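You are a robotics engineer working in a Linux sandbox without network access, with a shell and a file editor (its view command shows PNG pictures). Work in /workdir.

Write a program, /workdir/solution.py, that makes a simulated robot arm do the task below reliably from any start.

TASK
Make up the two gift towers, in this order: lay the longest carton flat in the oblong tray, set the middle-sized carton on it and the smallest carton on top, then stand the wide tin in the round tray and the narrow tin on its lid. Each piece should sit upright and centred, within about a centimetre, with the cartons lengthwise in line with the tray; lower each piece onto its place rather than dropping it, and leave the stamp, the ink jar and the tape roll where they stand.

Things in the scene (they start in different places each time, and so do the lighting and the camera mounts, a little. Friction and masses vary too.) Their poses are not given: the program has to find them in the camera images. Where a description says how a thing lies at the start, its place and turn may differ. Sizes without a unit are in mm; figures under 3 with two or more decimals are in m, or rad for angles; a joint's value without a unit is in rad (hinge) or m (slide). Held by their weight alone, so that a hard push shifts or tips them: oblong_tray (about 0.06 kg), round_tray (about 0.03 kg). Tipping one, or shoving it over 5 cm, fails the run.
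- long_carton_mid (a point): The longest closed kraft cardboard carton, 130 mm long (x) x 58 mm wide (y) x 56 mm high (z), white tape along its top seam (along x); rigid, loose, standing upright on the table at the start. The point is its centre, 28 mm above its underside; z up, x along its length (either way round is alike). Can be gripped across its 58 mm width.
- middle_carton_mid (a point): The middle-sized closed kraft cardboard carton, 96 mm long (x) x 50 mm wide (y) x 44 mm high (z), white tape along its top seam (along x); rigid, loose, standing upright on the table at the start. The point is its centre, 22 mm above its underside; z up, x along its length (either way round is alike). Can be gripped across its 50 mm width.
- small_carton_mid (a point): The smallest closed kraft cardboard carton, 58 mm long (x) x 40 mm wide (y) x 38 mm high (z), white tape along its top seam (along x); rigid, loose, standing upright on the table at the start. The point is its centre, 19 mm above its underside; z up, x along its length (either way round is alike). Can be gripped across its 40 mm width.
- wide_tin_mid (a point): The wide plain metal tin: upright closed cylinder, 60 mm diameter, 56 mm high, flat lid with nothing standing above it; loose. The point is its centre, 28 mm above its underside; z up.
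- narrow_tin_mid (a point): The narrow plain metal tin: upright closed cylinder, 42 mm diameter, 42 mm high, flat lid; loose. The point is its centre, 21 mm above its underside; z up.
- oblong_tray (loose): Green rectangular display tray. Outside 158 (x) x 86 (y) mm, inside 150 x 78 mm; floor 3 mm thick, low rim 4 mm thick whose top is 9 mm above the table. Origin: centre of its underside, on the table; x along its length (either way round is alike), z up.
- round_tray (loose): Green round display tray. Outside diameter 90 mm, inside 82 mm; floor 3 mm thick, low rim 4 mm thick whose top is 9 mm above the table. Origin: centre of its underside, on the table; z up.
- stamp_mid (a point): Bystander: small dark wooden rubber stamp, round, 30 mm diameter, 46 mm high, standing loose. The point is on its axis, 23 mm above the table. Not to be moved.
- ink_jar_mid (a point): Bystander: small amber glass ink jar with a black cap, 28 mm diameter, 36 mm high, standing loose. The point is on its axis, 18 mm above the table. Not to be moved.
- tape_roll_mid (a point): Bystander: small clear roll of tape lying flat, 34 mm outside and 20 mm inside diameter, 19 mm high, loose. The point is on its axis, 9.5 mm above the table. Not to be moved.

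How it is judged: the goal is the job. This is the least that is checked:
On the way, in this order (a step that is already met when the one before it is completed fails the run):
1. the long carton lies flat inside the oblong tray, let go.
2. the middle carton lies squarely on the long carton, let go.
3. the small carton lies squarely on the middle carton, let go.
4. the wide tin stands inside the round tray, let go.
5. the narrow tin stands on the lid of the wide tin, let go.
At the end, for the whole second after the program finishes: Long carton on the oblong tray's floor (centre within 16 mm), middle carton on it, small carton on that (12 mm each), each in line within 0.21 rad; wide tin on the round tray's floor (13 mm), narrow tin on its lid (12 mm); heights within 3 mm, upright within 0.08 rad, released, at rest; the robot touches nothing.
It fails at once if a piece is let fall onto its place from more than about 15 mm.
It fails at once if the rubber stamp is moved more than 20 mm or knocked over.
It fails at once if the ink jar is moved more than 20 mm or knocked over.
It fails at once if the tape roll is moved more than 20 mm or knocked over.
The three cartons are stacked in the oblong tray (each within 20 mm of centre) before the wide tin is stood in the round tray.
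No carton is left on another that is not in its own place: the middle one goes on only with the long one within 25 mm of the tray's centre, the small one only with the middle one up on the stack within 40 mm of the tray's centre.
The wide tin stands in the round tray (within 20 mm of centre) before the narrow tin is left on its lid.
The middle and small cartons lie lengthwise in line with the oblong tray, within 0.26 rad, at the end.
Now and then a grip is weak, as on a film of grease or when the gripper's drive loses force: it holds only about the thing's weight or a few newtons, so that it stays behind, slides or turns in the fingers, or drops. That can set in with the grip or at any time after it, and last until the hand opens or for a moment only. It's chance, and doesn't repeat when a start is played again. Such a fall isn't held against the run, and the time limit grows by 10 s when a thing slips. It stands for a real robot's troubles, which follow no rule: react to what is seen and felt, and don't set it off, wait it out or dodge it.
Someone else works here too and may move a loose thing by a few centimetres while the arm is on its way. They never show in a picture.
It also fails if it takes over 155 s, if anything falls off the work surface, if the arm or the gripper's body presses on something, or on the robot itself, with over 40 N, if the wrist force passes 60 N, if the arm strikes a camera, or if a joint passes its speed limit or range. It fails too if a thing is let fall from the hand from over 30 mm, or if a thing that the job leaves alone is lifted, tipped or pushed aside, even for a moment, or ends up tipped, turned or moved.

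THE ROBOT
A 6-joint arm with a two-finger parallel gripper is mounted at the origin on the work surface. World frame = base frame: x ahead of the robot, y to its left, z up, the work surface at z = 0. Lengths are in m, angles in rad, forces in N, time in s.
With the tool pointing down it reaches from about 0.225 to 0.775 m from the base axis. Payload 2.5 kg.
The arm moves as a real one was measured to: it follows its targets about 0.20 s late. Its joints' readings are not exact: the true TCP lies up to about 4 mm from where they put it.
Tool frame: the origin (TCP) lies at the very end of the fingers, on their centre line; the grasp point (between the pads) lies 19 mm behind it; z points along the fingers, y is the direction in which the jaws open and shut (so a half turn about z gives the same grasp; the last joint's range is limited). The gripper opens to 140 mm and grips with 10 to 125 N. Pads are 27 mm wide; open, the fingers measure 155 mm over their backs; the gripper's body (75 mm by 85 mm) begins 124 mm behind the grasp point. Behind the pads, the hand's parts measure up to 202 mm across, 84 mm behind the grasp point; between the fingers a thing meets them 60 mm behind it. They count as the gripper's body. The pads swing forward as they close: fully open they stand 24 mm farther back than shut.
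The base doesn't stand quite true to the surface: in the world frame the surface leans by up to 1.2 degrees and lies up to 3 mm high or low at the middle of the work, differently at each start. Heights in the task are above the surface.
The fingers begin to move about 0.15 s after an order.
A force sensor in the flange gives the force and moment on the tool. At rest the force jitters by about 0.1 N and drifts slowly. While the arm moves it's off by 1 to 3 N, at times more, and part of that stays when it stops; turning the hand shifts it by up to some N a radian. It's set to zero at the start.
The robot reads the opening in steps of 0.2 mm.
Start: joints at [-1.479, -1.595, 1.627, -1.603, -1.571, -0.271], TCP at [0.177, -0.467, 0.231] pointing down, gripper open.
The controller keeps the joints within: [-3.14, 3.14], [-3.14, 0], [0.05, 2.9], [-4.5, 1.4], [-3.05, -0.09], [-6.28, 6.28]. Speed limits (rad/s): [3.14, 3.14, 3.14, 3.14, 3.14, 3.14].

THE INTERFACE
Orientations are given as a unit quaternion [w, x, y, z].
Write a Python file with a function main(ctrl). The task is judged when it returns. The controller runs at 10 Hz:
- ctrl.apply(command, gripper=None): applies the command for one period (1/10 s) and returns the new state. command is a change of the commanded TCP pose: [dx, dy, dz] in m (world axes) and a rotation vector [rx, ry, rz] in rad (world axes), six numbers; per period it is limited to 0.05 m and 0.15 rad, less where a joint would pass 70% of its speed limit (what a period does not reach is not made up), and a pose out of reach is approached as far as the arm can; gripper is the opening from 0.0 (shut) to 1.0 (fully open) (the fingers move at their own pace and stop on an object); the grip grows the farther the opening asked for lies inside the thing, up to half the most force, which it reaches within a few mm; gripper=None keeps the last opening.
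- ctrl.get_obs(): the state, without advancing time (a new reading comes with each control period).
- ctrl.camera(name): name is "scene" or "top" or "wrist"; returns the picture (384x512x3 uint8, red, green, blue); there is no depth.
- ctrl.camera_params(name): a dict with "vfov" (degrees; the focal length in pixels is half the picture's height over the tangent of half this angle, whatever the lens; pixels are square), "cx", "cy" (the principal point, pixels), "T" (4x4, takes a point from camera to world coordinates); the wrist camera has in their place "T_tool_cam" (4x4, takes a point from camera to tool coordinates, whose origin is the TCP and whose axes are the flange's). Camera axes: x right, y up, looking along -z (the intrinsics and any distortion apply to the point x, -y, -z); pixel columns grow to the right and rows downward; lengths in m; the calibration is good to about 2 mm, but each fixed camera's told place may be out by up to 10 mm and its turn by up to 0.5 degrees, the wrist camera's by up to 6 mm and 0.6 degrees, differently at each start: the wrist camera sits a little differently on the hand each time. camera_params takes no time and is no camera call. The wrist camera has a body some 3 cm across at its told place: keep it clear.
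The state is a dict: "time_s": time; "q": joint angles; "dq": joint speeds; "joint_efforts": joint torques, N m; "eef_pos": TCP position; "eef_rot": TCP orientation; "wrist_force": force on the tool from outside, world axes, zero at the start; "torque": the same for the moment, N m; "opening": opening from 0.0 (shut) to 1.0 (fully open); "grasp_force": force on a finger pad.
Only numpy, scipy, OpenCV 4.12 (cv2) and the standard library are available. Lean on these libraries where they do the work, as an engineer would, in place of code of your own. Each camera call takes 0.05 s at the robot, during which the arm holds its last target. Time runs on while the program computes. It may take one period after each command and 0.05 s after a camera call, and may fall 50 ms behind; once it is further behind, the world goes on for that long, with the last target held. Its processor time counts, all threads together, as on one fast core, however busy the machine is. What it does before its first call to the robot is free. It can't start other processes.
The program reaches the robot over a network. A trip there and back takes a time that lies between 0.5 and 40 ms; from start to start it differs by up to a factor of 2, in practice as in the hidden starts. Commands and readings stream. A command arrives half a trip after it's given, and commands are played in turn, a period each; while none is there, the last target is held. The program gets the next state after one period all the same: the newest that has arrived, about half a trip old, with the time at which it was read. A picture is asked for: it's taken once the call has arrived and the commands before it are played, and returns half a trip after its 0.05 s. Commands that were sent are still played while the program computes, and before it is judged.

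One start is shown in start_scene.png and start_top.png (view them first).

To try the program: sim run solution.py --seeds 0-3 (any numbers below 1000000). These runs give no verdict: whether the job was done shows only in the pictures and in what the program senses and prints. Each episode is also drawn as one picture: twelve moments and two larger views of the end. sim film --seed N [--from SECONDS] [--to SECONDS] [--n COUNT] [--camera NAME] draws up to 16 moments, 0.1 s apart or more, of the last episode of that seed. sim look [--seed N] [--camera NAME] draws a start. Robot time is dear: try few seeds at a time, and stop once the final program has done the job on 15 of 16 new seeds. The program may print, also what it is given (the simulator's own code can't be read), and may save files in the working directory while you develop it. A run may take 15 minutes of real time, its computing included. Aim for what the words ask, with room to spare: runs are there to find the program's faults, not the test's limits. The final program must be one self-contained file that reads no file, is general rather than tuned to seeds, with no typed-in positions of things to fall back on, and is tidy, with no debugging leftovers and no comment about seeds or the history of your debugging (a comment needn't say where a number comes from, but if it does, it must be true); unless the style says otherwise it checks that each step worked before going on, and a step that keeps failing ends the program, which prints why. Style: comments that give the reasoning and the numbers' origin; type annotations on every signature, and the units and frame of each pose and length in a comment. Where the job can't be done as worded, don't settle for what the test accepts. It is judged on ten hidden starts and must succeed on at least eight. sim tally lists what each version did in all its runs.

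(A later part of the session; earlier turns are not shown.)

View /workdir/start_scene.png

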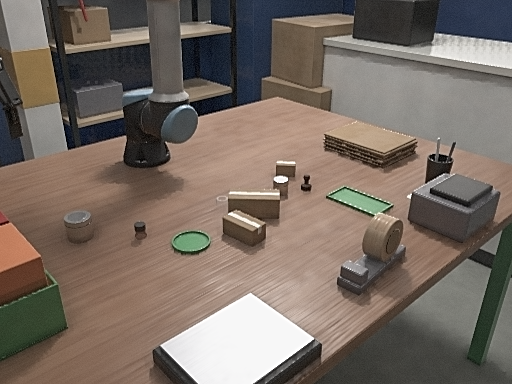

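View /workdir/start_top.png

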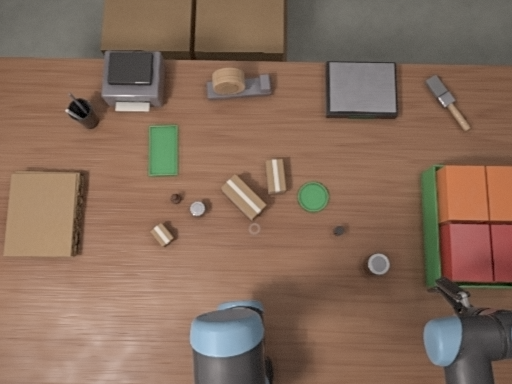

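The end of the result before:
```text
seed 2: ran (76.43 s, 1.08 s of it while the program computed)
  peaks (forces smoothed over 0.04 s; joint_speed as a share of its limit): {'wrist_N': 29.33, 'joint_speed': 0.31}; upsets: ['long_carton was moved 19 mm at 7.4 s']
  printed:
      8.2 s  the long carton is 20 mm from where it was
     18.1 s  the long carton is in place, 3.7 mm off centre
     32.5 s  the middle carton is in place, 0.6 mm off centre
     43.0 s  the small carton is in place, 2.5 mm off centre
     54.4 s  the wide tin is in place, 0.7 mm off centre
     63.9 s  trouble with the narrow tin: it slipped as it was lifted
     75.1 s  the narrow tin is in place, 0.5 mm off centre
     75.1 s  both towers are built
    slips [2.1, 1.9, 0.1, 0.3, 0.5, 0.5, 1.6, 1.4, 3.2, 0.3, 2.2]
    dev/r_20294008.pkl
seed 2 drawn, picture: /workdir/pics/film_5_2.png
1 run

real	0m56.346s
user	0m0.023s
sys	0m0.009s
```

View /workdir/pics/film_5_2.png

```bash
cd /workdir; cat > dev/v.py <<'E'
import sys,pickle,cv2,numpy as np,glob,os
f=sys.argv[1] if sys.argv[1]!='-' else max(glob.glob('dev/r_*'),key=os.path.getmtime)
L=pickle.load(open(f,'rb')); t0,t1=float(sys.argv[2]),float(sys.argv[3]); n=int(sys.argv[4]) if len(sys.argv)>4 else 5
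ims=[]
for i,v in enumerate(L['views']):
    if not t0<=v['t']<=t1: continue
    im=cv2.resize(v['rgb'],None,fx=2,fy=2,interpolation=cv2.INTER_CUBIC)[...,::-1].copy(); y=110
    fs=[x for x in L['fits'] if x[0]==i]
    if len(fs)>5: fs=sorted(fs,key=lambda x:-x[4]*x[5])[:3]
    for _,nm,g,p,a,w,s,px,ok in fs:
        for q,o in zip(px,ok): cv2.circle(im,tuple(np.round(q*2+.5).astype(int)),1,(255,0,0) if o else (0,0,255),-1)
        cv2.putText(im,f"{nm[:8]} {a:.2f} {w:.2f} {s:.2f} {np.round((p-g)[:3,3]*1000,1)}",(262,y),0,.62,(0,0,0),2); y+=22
    cv2.putText(im,f"{i} {v['t']:.1f}",(262,85),0,.8,(255,255,255),2)
    ims.append(im[60:700,260:800] if n>2 else im)
while len(ims)%n: ims.append(ims[0]*0)
cv2.imwrite('dev/m.png',np.vstack([np.hstack(ims[i:i+n]) for i in range(0,len(ims),n)]))
E
cat > dev/lg.py <<'E'
import sys,pickle,numpy as np,glob,os
f=sys.argv[1] if sys.argv[1]!='-' else max(glob.glob('dev/r_*'),key=os.path.getmtime)
L=pickle.load(open(f,'rb')); a=sys.argv[2:]
for t0,t1 in zip(a[::2],a[1::2]):
  for r in L['log']:
    if float(t0)<=r[0]<=float(t1): print(f"{r[0]:.1f} cmd {r[1]*1e3:.0f} {r[2]*1e3:.0f} {r[3]*1e3:.1f} y{r[4]:.2f} p{r[5]:.2f} z {r[8]*1e3:.1f} F {r[9]:.1f} {r[10]:.1f} {r[11]:.1f} gap {r[12]*1e3:.1f} g {r[13]:.1f}")
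  print()
E
python3 dev/v.py - 7 44 6; python3 dev/lg.py - 9.5 17.5 29.5 31.5 51.5 53.5 59 63.5
```

View /workdir/dev/m.png

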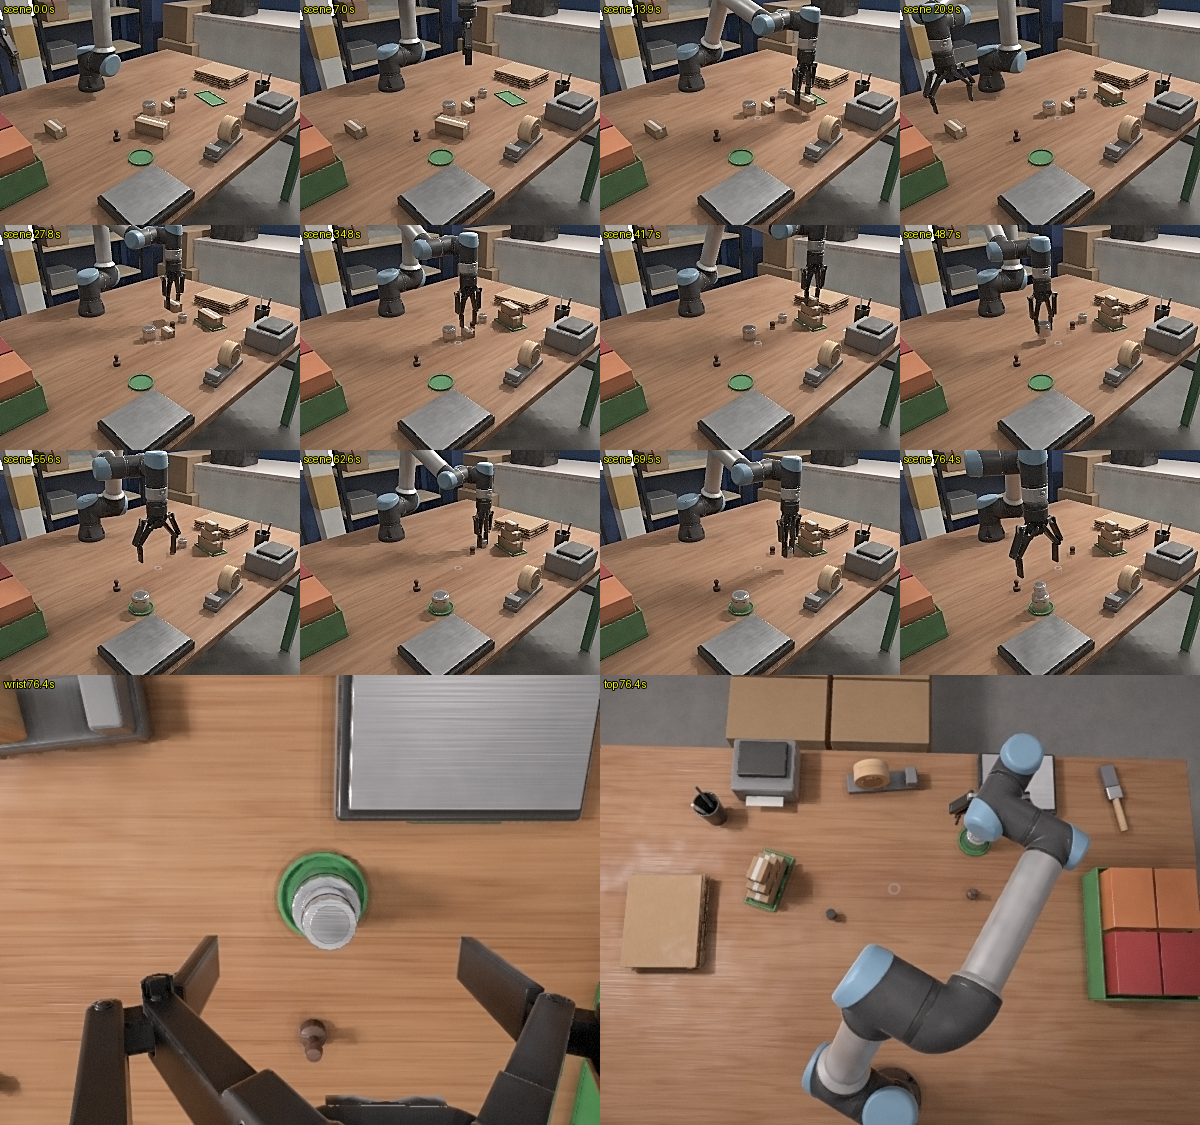

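```text
9.6 cmd 610 -82 70.5 y0.33 p0.00 z 77.6 F -0.5 2.7 -0.5 gap 80.0 g 0.0
9.7 cmd 610 -82 70.5 y0.33 p0.00 z 73.3 F -0.5 2.8 -0.0 gap 80.0 g 0.0
9.8 cmd 610 -82 70.5 y0.33 p0.00 z 71.5 F -1.0 2.8 0.2 gap 80.0 g 0.0
9.9 cmd 610 -82 70.5 y0.33 p0.00 z 70.9 F -0.8 3.0 0.0 gap 80.0 g 0.0
10.1 cmd 610 -82 70.5 y0.33 p0.00 z 70.6 F -0.9 2.6 0.2 gap 80.0 g 0.0
10.2 cmd 610 -82 65.1 y0.33 p0.00 z 70.5 F -0.9 2.8 0.3 gap 80.0 g 0.0
10.3 cmd 610 -82 59.6 y0.33 p0.00 z 68.7 F -1.0 2.3 0.5 gap 80.0 g 0.0
10.4 cmd 610 -82 54.2 y0.33 p0.00 z 64.8 F -0.7 2.4 0.5 gap 80.0 g 0.0
10.5 cmd 610 -82 48.7 y0.33 p0.00 z 59.8 F -1.0 2.7 0.4 gap 80.0 g 0.0
10.6 cmd 610 -82 43.3 y0.33 p0.00 z 54.7 F -0.8 2.7 0.3 gap 80.0 g 0.0
10.7 cmd 610 -82 37.9 y0.33 p0.00 z 49.3 F -0.4 3.2 -0.0 gap 80.0 g 0.0
10.8 cmd 610 -82 32.4 y0.33 p0.00 z 43.9 F -0.8 3.0 0.0 gap 80.0 g 0.0
10.9 cmd 610 -82 27.0 y0.33 p0.00 z 38.5 F -1.2 2.7 0.7 gap 80.0 g 0.0
11.0 cmd 610 -82 21.6 y0.33 p0.00 z 33.0 F -0.6 2.4 0.4 gap 80.0 g 0.0
11.1 cmd 610 -82 21.6 y0.33 p0.00 z 27.7 F -0.9 2.7 0.1 gap 80.0 g 0.0
11.2 cmd 610 -82 21.6 y0.33 p0.00 z 24.0 F -0.9 3.0 0.1 gap 80.0 g 0.0
11.3 cmd 610 -82 21.6 y0.33 p0.00 z 22.5 F -0.8 2.8 0.2 gap 76.0 g 0.0
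11.4 cmd 610 -82 21.6 y0.33 p0.00 z 22.5 F 0.3 2.9 2.4 gap 55.9 g 62.5
11.5 cmd 610 -82 21.6 y0.33 p0.00 z 22.4 F -3.2 3.0 10.0 gap 55.9 g 63.1
11.6 cmd 610 -82 24.7 y0.33 p0.00 z 22.4 F -2.6 2.8 8.1 gap 55.9 g 63.1
11.7 cmd 610 -82 30.9 y0.33 p0.00 z 22.8 F -1.0 2.8 -2.9 gap 55.9 g 62.6
11.8 cmd 610 -82 40.2 y0.33 p0.00 z 25.7 F -0.7 2.5 -2.6 gap 55.9 g 62.6
11.9 cmd 610 -82 46.4 y0.33 p0.00 z 31.7 F -0.7 2.9 -2.2 gap 55.9 g 62.6
12.0 cmd 610 -82 49.6 y0.33 p0.00 z 38.6 F -0.6 2.5 -2.3 gap 55.9 g 62.6
12.1 cmd 610 -82 49.6 y0.33 p0.00 z 44.2 F -0.8 3.0 -2.6 gap 55.9 g 62.6
12.3 cmd 615 -77 49.6 y0.32 p-0.00 z 48.4 F -0.9 2.4 -2.5 gap 55.9 g 62.6
12.4 cmd 625 -66 49.6 y0.31 p-0.00 z 49.0 F -1.8 2.2 -2.3 gap 55.9 g 62.7
12.5 cmd 639 -50 54.3 y0.29 p-0.00 z 49.3 F -1.3 1.1 -2.6 gap 55.9 g 62.7
12.6 cmd 651 -32 57.0 y0.26 p-0.01 z 51.0 F -1.3 1.2 -2.7 gap 55.9 g 62.7
12.7 cmd 661 -13 57.0 y0.24 p-0.01 z 53.7 F -0.7 1.8 -1.4 gap 55.9 g 62.7
12.8 cmd 668 8 57.0 y0.21 p-0.01 z 55.6 F -0.7 2.6 -1.2 gap 55.9 g 62.7
12.9 cmd 673 29 57.0 y0.18 p-0.01 z 56.3 F -0.7 2.5 -2.5 gap 55.9 g 62.7
13.0 cmd 675 51 57.0 y0.15 p-0.01 z 56.6 F -0.1 2.6 -2.6 gap 55.9 g 62.7
13.1 cmd 673 73 57.0 y0.11 p-0.02 z 56.8 F 0.6 2.4 -2.2 gap 55.9 g 62.7
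13.2 cmd 669 94 57.0 y0.08 p-0.02 z 56.7 F 0.2 2.0 -2.7 gap 55.9 g 62.7
13.3 cmd 662 115 57.0 y0.05 p-0.02 z 56.7 F 0.0 3.2 -2.5 gap 55.9 g 62.7
13.4 cmd 654 135 57.0 y0.02 p-0.02 z 56.7 F -0.1 2.3 -2.8 gap 55.9 g 62.7
13.5 cmd 645 155 57.0 y-0.01 p-0.03 z 56.7 F 0.2 2.6 -2.2 gap 55.9 g 62.7
13.6 cmd 635 174 57.0 y-0.04 p-0.03 z 56.7 F -0.4 1.3 -2.3 gap 55.9 g 62.7
13.7 cmd 624 194 57.0 y-0.07 p-0.03 z 56.7 F -0.7 1.8 -2.5 gap 55.9 g 62.7
13.8 cmd 614 213 57.0 y-0.10 p-0.03 z 56.8 F -0.2 1.9 -2.0 gap 55.9 g 62.7
13.9 cmd 603 232 57.0 y-0.13 p-0.04 z 56.8 F -0.1 2.1 -2.2 gap 55.9 g 62.7
14.0 cmd 593 251 57.0 y-0.16 p-0.04 z 56.8 F -0.7 1.1 -2.2 gap 55.9 g 62.7
14.1 cmd 583 271 57.0 y-0.19 p-0.04 z 56.8 F 1.0 1.7 -2.1 gap 55.9 g 62.7
14.2 cmd 575 291 57.0 y-0.22 p-0.04 z 56.8 F -0.7 1.8 -2.6 gap 55.9 g 62.7
14.3 cmd 568 312 57.0 y-0.25 p-0.05 z 56.8 F 0.7 2.3 -3.0 gap 55.9 g 62.7
14.4 cmd 564 333 57.0 y-0.28 p-0.05 z 56.8 F 0.2 1.2 -2.6 gap 55.9 g 62.7
14.5 cmd 562 341 50.4 y-0.29 p-0.05 z 56.7 F -0.4 2.3 -2.3 gap 55.9 g 62.7
14.6 cmd 562 341 43.1 y-0.29 p-0.05 z 54.6 F -0.1 3.2 -1.9 gap 55.9 g 62.7
14.7 cmd 562 341 43.1 y-0.29 p-0.05 z 49.7 F 0.3 2.9 -2.6 gap 55.9 g 62.7
14.8 cmd 562 341 43.1 y-0.29 p-0.05 z 45.6 F -0.1 2.0 -2.8 gap 55.9 g 62.7
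14.9 cmd 562 341 43.1 y-0.29 p-0.05 z 43.9 F -0.1 1.8 -2.2 gap 55.9 g 62.7
15.0 cmd 562 341 43.1 y-0.29 p-0.05 z 43.2 F 0.1 1.9 -2.2 gap 55.9 g 62.7
15.2 cmd 563 342 43.1 y-0.30 p-0.05 z 42.9 F -0.0 1.9 -2.2 gap 55.9 g 62.7
15.3 cmd 563 342 39.4 y-0.30 p-0.05 z 42.8 F -0.2 1.9 -1.8 gap 55.9 g 62.7
15.4 cmd 563 342 35.6 y-0.30 p-0.05 z 41.6 F 0.1 2.1 -1.8 gap 55.9 g 62.7
15.5 cmd 563 342 31.9 y-0.30 p-0.05 z 38.9 F -0.1 1.7 -1.4 gap 55.9 g 62.7
15.6 cmd 563 342 28.1 y-0.30 p-0.05 z 35.5 F -0.1 1.9 -2.0 gap 55.9 g 62.7
15.7 cmd 563 342 28.1 y-0.30 p-0.05 z 32.0 F 0.4 1.9 -2.2 gap 55.9 g 62.7
15.8 cmd 563 342 27.2 y-0.30 p-0.05 z 29.5 F 0.0 2.0 -2.1 gap 55.9 g 62.7
15.9 cmd 563 342 26.2 y-0.30 p-0.05 z 28.3 F -1.1 1.9 2.6 gap 55.9 g 63.0
16.0 cmd 563 342 28.8 y-0.30 p-0.05 z 27.9 F -2.1 1.7 7.5 gap 55.9 g 63.4
16.1 cmd 563 342 28.8 y-0.30 p-0.05 z 28.1 F 0.5 2.0 2.3 gap 55.9 g 63.1
16.2 cmd 563 342 28.8 y-0.30 p-0.05 z 28.4 F 0.1 1.8 -0.0 gap 59.9 g 0.0
16.3 cmd 563 342 28.8 y-0.30 p-0.05 z 28.6 F 0.3 1.9 -0.0 gap 72.0 g 0.0
16.4 cmd 563 342 28.8 y-0.30 p-0.05 z 28.8 F 0.0 1.9 0.3 gap 72.0 g 0.0
16.5 cmd 563 342 33.4 y-0.30 p-0.05 z 28.8 F 0.2 1.8 0.0 gap 72.0 g 0.0
16.6 cmd 563 342 42.6 y-0.30 p-0.05 z 30.4 F 0.1 1.9 -0.5 gap 72.0 g 0.0
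16.7 cmd 563 342 56.3 y-0.30 p-0.05 z 35.3 F -0.4 1.7 -1.3 gap 72.0 g 0.0
16.8 cmd 563 342 70.1 y-0.30 p-0.05 z 44.1 F -0.5 1.3 -0.9 gap 72.0 g 0.0
16.9 cmd 563 342 79.2 y-0.30 p-0.05 z 55.8 F -0.2 1.3 0.3 gap 72.0 g 0.0
17.0 cmd 563 342 83.8 y-0.30 p-0.05 z 67.3 F 0.2 1.8 -0.6 gap 72.0 g 0.0
17.1 cmd 563 342 89.2 y-0.30 p-0.05 z 76.1 F 0.1 2.6 0.2 gap 72.0 g 0.0
17.2 cmd 563 342 94.6 y-0.30 p-0.05 z 82.6 F -0.6 1.5 -0.4 gap 72.0 g 0.0
17.3 cmd 563 342 100.0 y-0.30 p-0.05 z 88.4 F 0.1 1.8 -0.0 gap 72.0 g 0.0
17.4 cmd 562 343 100.0 y-0.30 p-0.03 z 93.9 F -0.0 2.1 0.0 gap 72.0 g 0.0
17.5 cmd 562 344 100.0 y-0.30 p-0.01 z 97.5 F 0.4 1.6 -0.4 gap 76.0 g 0.0

29.5 cmd 558 342 78.2 y-0.30 p0.01 z 85.4 F 0.1 1.8 -0.8 gap 48.2 g 62.0
29.6 cmd 558 342 74.5 y-0.30 p0.01 z 82.0 F -0.1 1.4 -1.0 gap 48.2 g 62.0
29.7 cmd 558 342 74.5 y-0.30 p0.01 z 78.4 F -0.1 2.0 -1.0 gap 48.2 g 62.0
29.8 cmd 558 342 73.5 y-0.30 p0.01 z 75.9 F -0.2 1.6 -1.1 gap 48.2 g 62.0
29.9 cmd 558 342 72.6 y-0.30 p0.01 z 74.6 F -0.4 1.5 -1.4 gap 48.2 g 62.0
30.0 cmd 558 342 71.6 y-0.30 p0.01 z 73.6 F -0.2 1.6 -0.9 gap 48.2 g 62.0
30.1 cmd 558 342 70.7 y-0.30 p0.01 z 72.6 F 0.2 1.6 -0.9 gap 48.2 g 62.0
30.2 cmd 558 342 69.7 y-0.30 p0.01 z 71.6 F -0.2 1.9 -0.8 gap 48.2 g 62.0
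30.3 cmd 558 342 68.8 y-0.30 p0.01 z 70.6 F -0.2 1.6 -0.6 gap 48.2 g 62.0
30.4 cmd 558 342 67.8 y-0.30 p0.01 z 69.7 F -0.1 1.9 -0.8 gap 48.2 g 62.0
30.5 cmd 558 342 66.9 y-0.30 p0.01 z 68.8 F -0.1 1.9 -1.2 gap 48.2 g 62.0
30.6 cmd 558 342 66.0 y-0.30 p0.01 z 68.2 F -2.1 0.3 7.2 gap 48.2 g 62.8
30.7 cmd 558 342 68.7 y-0.30 p0.01 z 67.9 F -3.8 -0.8 14.6 gap 48.2 g 63.5
30.8 cmd 558 342 68.7 y-0.30 p0.01 z 68.2 F -2.2 0.4 6.9 gap 48.2 g 62.7
30.9 cmd 558 342 68.7 y-0.30 p0.01 z 68.4 F -0.1 1.7 0.1 gap 52.1 g 0.0
31.0 cmd 558 342 68.7 y-0.30 p0.01 z 68.5 F -0.1 1.7 0.2 gap 63.9 g 0.0
31.1 cmd 558 342 68.7 y-0.30 p0.01 z 68.6 F 0.1 1.6 0.3 gap 64.1 g 0.0
31.2 cmd 558 342 73.3 y-0.30 p0.01 z 68.8 F 0.1 1.7 -0.2 gap 64.1 g 0.0
31.3 cmd 558 342 82.4 y-0.30 p0.01 z 70.3 F 0.5 1.3 -0.5 gap 64.1 g 0.0
31.4 cmd 558 342 96.2 y-0.30 p0.01 z 75.1 F 0.2 1.5 -0.4 gap 64.1 g 0.0

51.5 cmd 688 -221 25.5 y-0.26 p0.00 z 27.5 F 0.1 1.6 -1.0 gap 57.7 g 62.7
51.6 cmd 688 -221 24.6 y-0.26 p0.00 z 26.4 F 0.2 1.5 -0.9 gap 57.7 g 62.7
51.8 cmd 688 -221 23.6 y-0.26 p0.00 z 25.5 F -0.2 2.0 -1.0 gap 57.7 g 62.7
51.9 cmd 688 -221 22.7 y-0.26 p0.00 z 24.5 F 0.0 2.0 -1.3 gap 57.7 g 62.7
52.0 cmd 688 -221 21.7 y-0.26 p0.00 z 23.5 F -0.0 2.0 -1.0 gap 57.7 g 62.7
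52.0 cmd 688 -221 20.8 y-0.26 p0.00 z 22.6 F 0.1 2.1 -1.0 gap 57.7 g 62.7
52.1 cmd 688 -221 19.8 y-0.26 p0.00 z 21.7 F 0.5 2.0 -1.0 gap 57.7 g 62.7
52.2 cmd 688 -221 18.9 y-0.26 p0.00 z 20.8 F 0.2 2.1 -0.9 gap 57.7 g 62.7
52.4 cmd 688 -221 17.9 y-0.26 p0.00 z 20.2 F -1.0 2.7 6.7 gap 57.9 g 63.1
52.5 cmd 688 -221 20.7 y-0.26 p0.00 z 20.1 F -1.5 2.9 11.9 gap 57.9 g 63.6
52.5 cmd 688 -221 20.7 y-0.26 p0.00 z 20.3 F 0.9 1.4 3.4 gap 57.9 g 62.9
52.6 cmd 688 -221 20.7 y-0.26 p0.00 z 20.3 F -0.1 1.9 -0.1 gap 61.9 g 0.0
52.8 cmd 688 -221 20.7 y-0.26 p0.00 z 20.5 F -0.0 2.0 0.0 gap 74.0 g 0.0
52.9 cmd 688 -221 20.7 y-0.26 p0.00 z 20.7 F -0.1 1.8 0.1 gap 74.0 g 0.0
53.0 cmd 688 -221 25.3 y-0.26 p0.00 z 20.8 F 0.0 1.6 -0.4 gap 74.0 g 0.0
53.0 cmd 688 -221 34.5 y-0.26 p0.00 z 22.3 F 0.2 1.6 -0.9 gap 74.0 g 0.0
53.1 cmd 688 -221 48.2 y-0.26 p0.00 z 27.1 F -0.0 2.2 -0.9 gap 74.0 g 0.0
53.2 cmd 688 -221 62.0 y-0.26 p0.00 z 36.0 F -0.1 1.9 -0.6 gap 74.0 g 0.0
53.4 cmd 688 -221 71.1 y-0.26 p0.00 z 47.8 F -0.3 1.5 0.1 gap 74.0 g 0.0
53.5 cmd 688 -221 75.7 y-0.26 p0.00 z 59.3 F -0.2 1.8 -0.0 gap 74.0 g 0.0

59.0 cmd 448 263 16.6 y0.00 p0.00 z 29.0 F -0.2 2.1 0.1 gap 64.1 g 0.0
59.1 cmd 448 263 10.7 y0.00 p0.00 z 23.1 F -0.1 2.3 0.2 gap 64.1 g 0.0
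59.2 cmd 448 263 10.7 y0.00 p0.00 z 17.3 F -0.6 2.6 -0.2 gap 64.1 g 0.0
59.3 cmd 448 263 10.7 y0.00 p0.00 z 13.4 F -0.8 2.4 -0.1 gap 64.1 g 0.0
59.4 cmd 448 263 10.7 y0.00 p0.00 z 11.7 F -0.1 2.3 0.1 gap 59.9 g 0.0
59.5 cmd 448 263 10.7 y0.00 p0.00 z 11.5 F 0.2 2.6 4.0 gap 39.4 g 61.6
59.6 cmd 448 263 10.7 y0.00 p0.00 z 11.5 F -2.1 1.2 11.0 gap 39.4 g 62.4
59.8 cmd 448 263 13.8 y0.00 p0.00 z 11.5 F -1.0 1.9 8.7 gap 39.4 g 62.4
59.9 cmd 448 263 20.0 y0.00 p0.00 z 12.0 F -0.3 2.3 -0.9 gap 39.4 g 61.5
60.0 cmd 448 263 29.4 y0.00 p0.00 z 15.1 F -0.2 2.3 -1.4 gap 39.4 g 61.5
60.1 cmd 448 263 35.6 y0.00 p0.00 z 21.0 F -0.9 2.9 -1.2 gap 39.4 g 61.5
60.2 cmd 448 263 38.7 y0.00 p0.00 z 28.0 F -0.6 2.4 -0.7 gap 39.4 g 61.5
60.3 cmd 448 263 38.7 y0.00 p0.00 z 33.5 F -0.7 2.1 -0.6 gap 39.4 g 61.5
60.5 cmd 448 263 38.7 y0.00 p0.00 z 37.7 F -0.0 2.5 -0.4 gap 39.4 g 61.5
60.5 cmd 448 263 38.7 y0.00 p0.00 z 38.3 F -0.2 2.4 -0.6 gap 39.4 g 61.5
60.6 cmd 448 263 38.7 y0.00 p0.00 z 38.6 F 0.0 2.7 -0.8 gap 39.4 g 61.5
60.8 cmd 448 263 38.7 y0.00 p0.00 z 38.6 F -0.2 2.3 -0.8 gap 39.4 g 61.5
60.9 cmd 448 263 38.7 y0.00 p0.00 z 38.7 F -0.2 2.5 -0.9 gap 39.4 g 61.5
61.0 cmd 448 263 36.9 y0.00 p0.00 z 38.7 F -0.1 2.6 -0.7 gap 39.4 g 61.5
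61.0 cmd 448 263 35.2 y0.00 p0.00 z 38.1 F -0.5 2.3 -0.9 gap 39.4 g 61.5
61.1 cmd 448 263 33.4 y0.00 p0.00 z 36.8 F -0.2 2.3 -0.8 gap 39.4 g 61.5
61.2 cmd 448 263 31.6 y0.00 p0.00 z 35.2 F -0.2 2.5 -0.4 gap 39.4 g 61.5
61.4 cmd 448 263 29.9 y0.00 p0.00 z 33.5 F -0.2 2.5 -0.5 gap 39.4 g 61.5
61.5 cmd 448 263 28.1 y0.00 p0.00 z 31.8 F -0.2 2.1 -0.5 gap 39.4 g 61.5
61.5 cmd 448 263 26.3 y0.00 p0.00 z 30.0 F -0.5 2.4 -0.1 gap 39.4 g 61.5
61.6 cmd 448 263 24.6 y0.00 p0.00 z 28.3 F -0.3 2.2 -0.3 gap 39.4 g 61.5
61.8 cmd 448 263 22.8 y0.00 p0.00 z 26.5 F -0.5 2.4 -0.5 gap 39.4 g 61.5
61.9 cmd 448 263 21.0 y0.00 p0.00 z 24.7 F -0.4 2.5 -0.2 gap 39.4 g 61.5
62.0 cmd 448 263 19.3 y0.00 p0.00 z 23.0 F -0.6 2.3 -0.2 gap 39.4 g 61.5
62.0 cmd 448 263 17.5 y0.00 p0.00 z 21.2 F -0.2 2.5 -0.6 gap 39.4 g 61.5
62.1 cmd 448 263 15.8 y0.00 p0.00 z 19.4 F -0.0 2.5 -0.4 gap 39.4 g 61.5
62.2 cmd 448 263 14.0 y0.00 p0.00 z 17.7 F -0.4 2.5 -0.5 gap 39.4 g 61.5
62.4 cmd 448 263 12.2 y0.00 p0.00 z 15.9 F -0.3 2.3 -0.5 gap 39.4 g 61.5
62.5 cmd 448 263 10.5 y0.00 p0.00 z 14.1 F -0.2 2.3 -0.2 gap 39.4 g 61.5
62.5 cmd 448 263 8.7 y0.00 p0.00 z 12.4 F -0.7 2.5 -0.1 gap 39.4 g 61.5
62.6 cmd 448 263 8.7 y0.00 p0.00 z 11.4 F -4.6 0.8 22.0 gap 39.4 g 63.4
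62.8 cmd 448 263 11.9 y0.00 p0.00 z 11.3 F -6.0 0.1 30.4 gap 39.4 g 64.3
62.9 cmd 448 263 11.9 y0.00 p0.00 z 11.5 F 1.3 2.9 9.0 gap 39.4 g 62.6
63.0 cmd 448 263 11.9 y0.00 p0.00 z 11.5 F -0.4 2.9 -0.1 gap 43.4 g 0.0
63.0 cmd 448 263 11.9 y0.00 p0.00 z 11.6 F -0.4 2.5 0.2 gap 63.5 g 0.0
63.1 cmd 448 263 11.9 y0.00 p0.00 z 11.8 F -0.2 2.5 0.4 gap 64.1 g 0.0
63.2 cmd 448 263 11.9 y0.00 p0.00 z 11.8 F -0.2 2.7 0.1 gap 64.1 g 0.0
63.4 cmd 448 263 16.4 y0.00 p0.00 z 11.9 F -0.3 2.5 -0.0 gap 64.1 g 0.0
63.5 cmd 448 263 25.6 y0.00 p0.00 z 13.5 F -0.2 2.4 -0.0 gap 64.1 g 0.0
```

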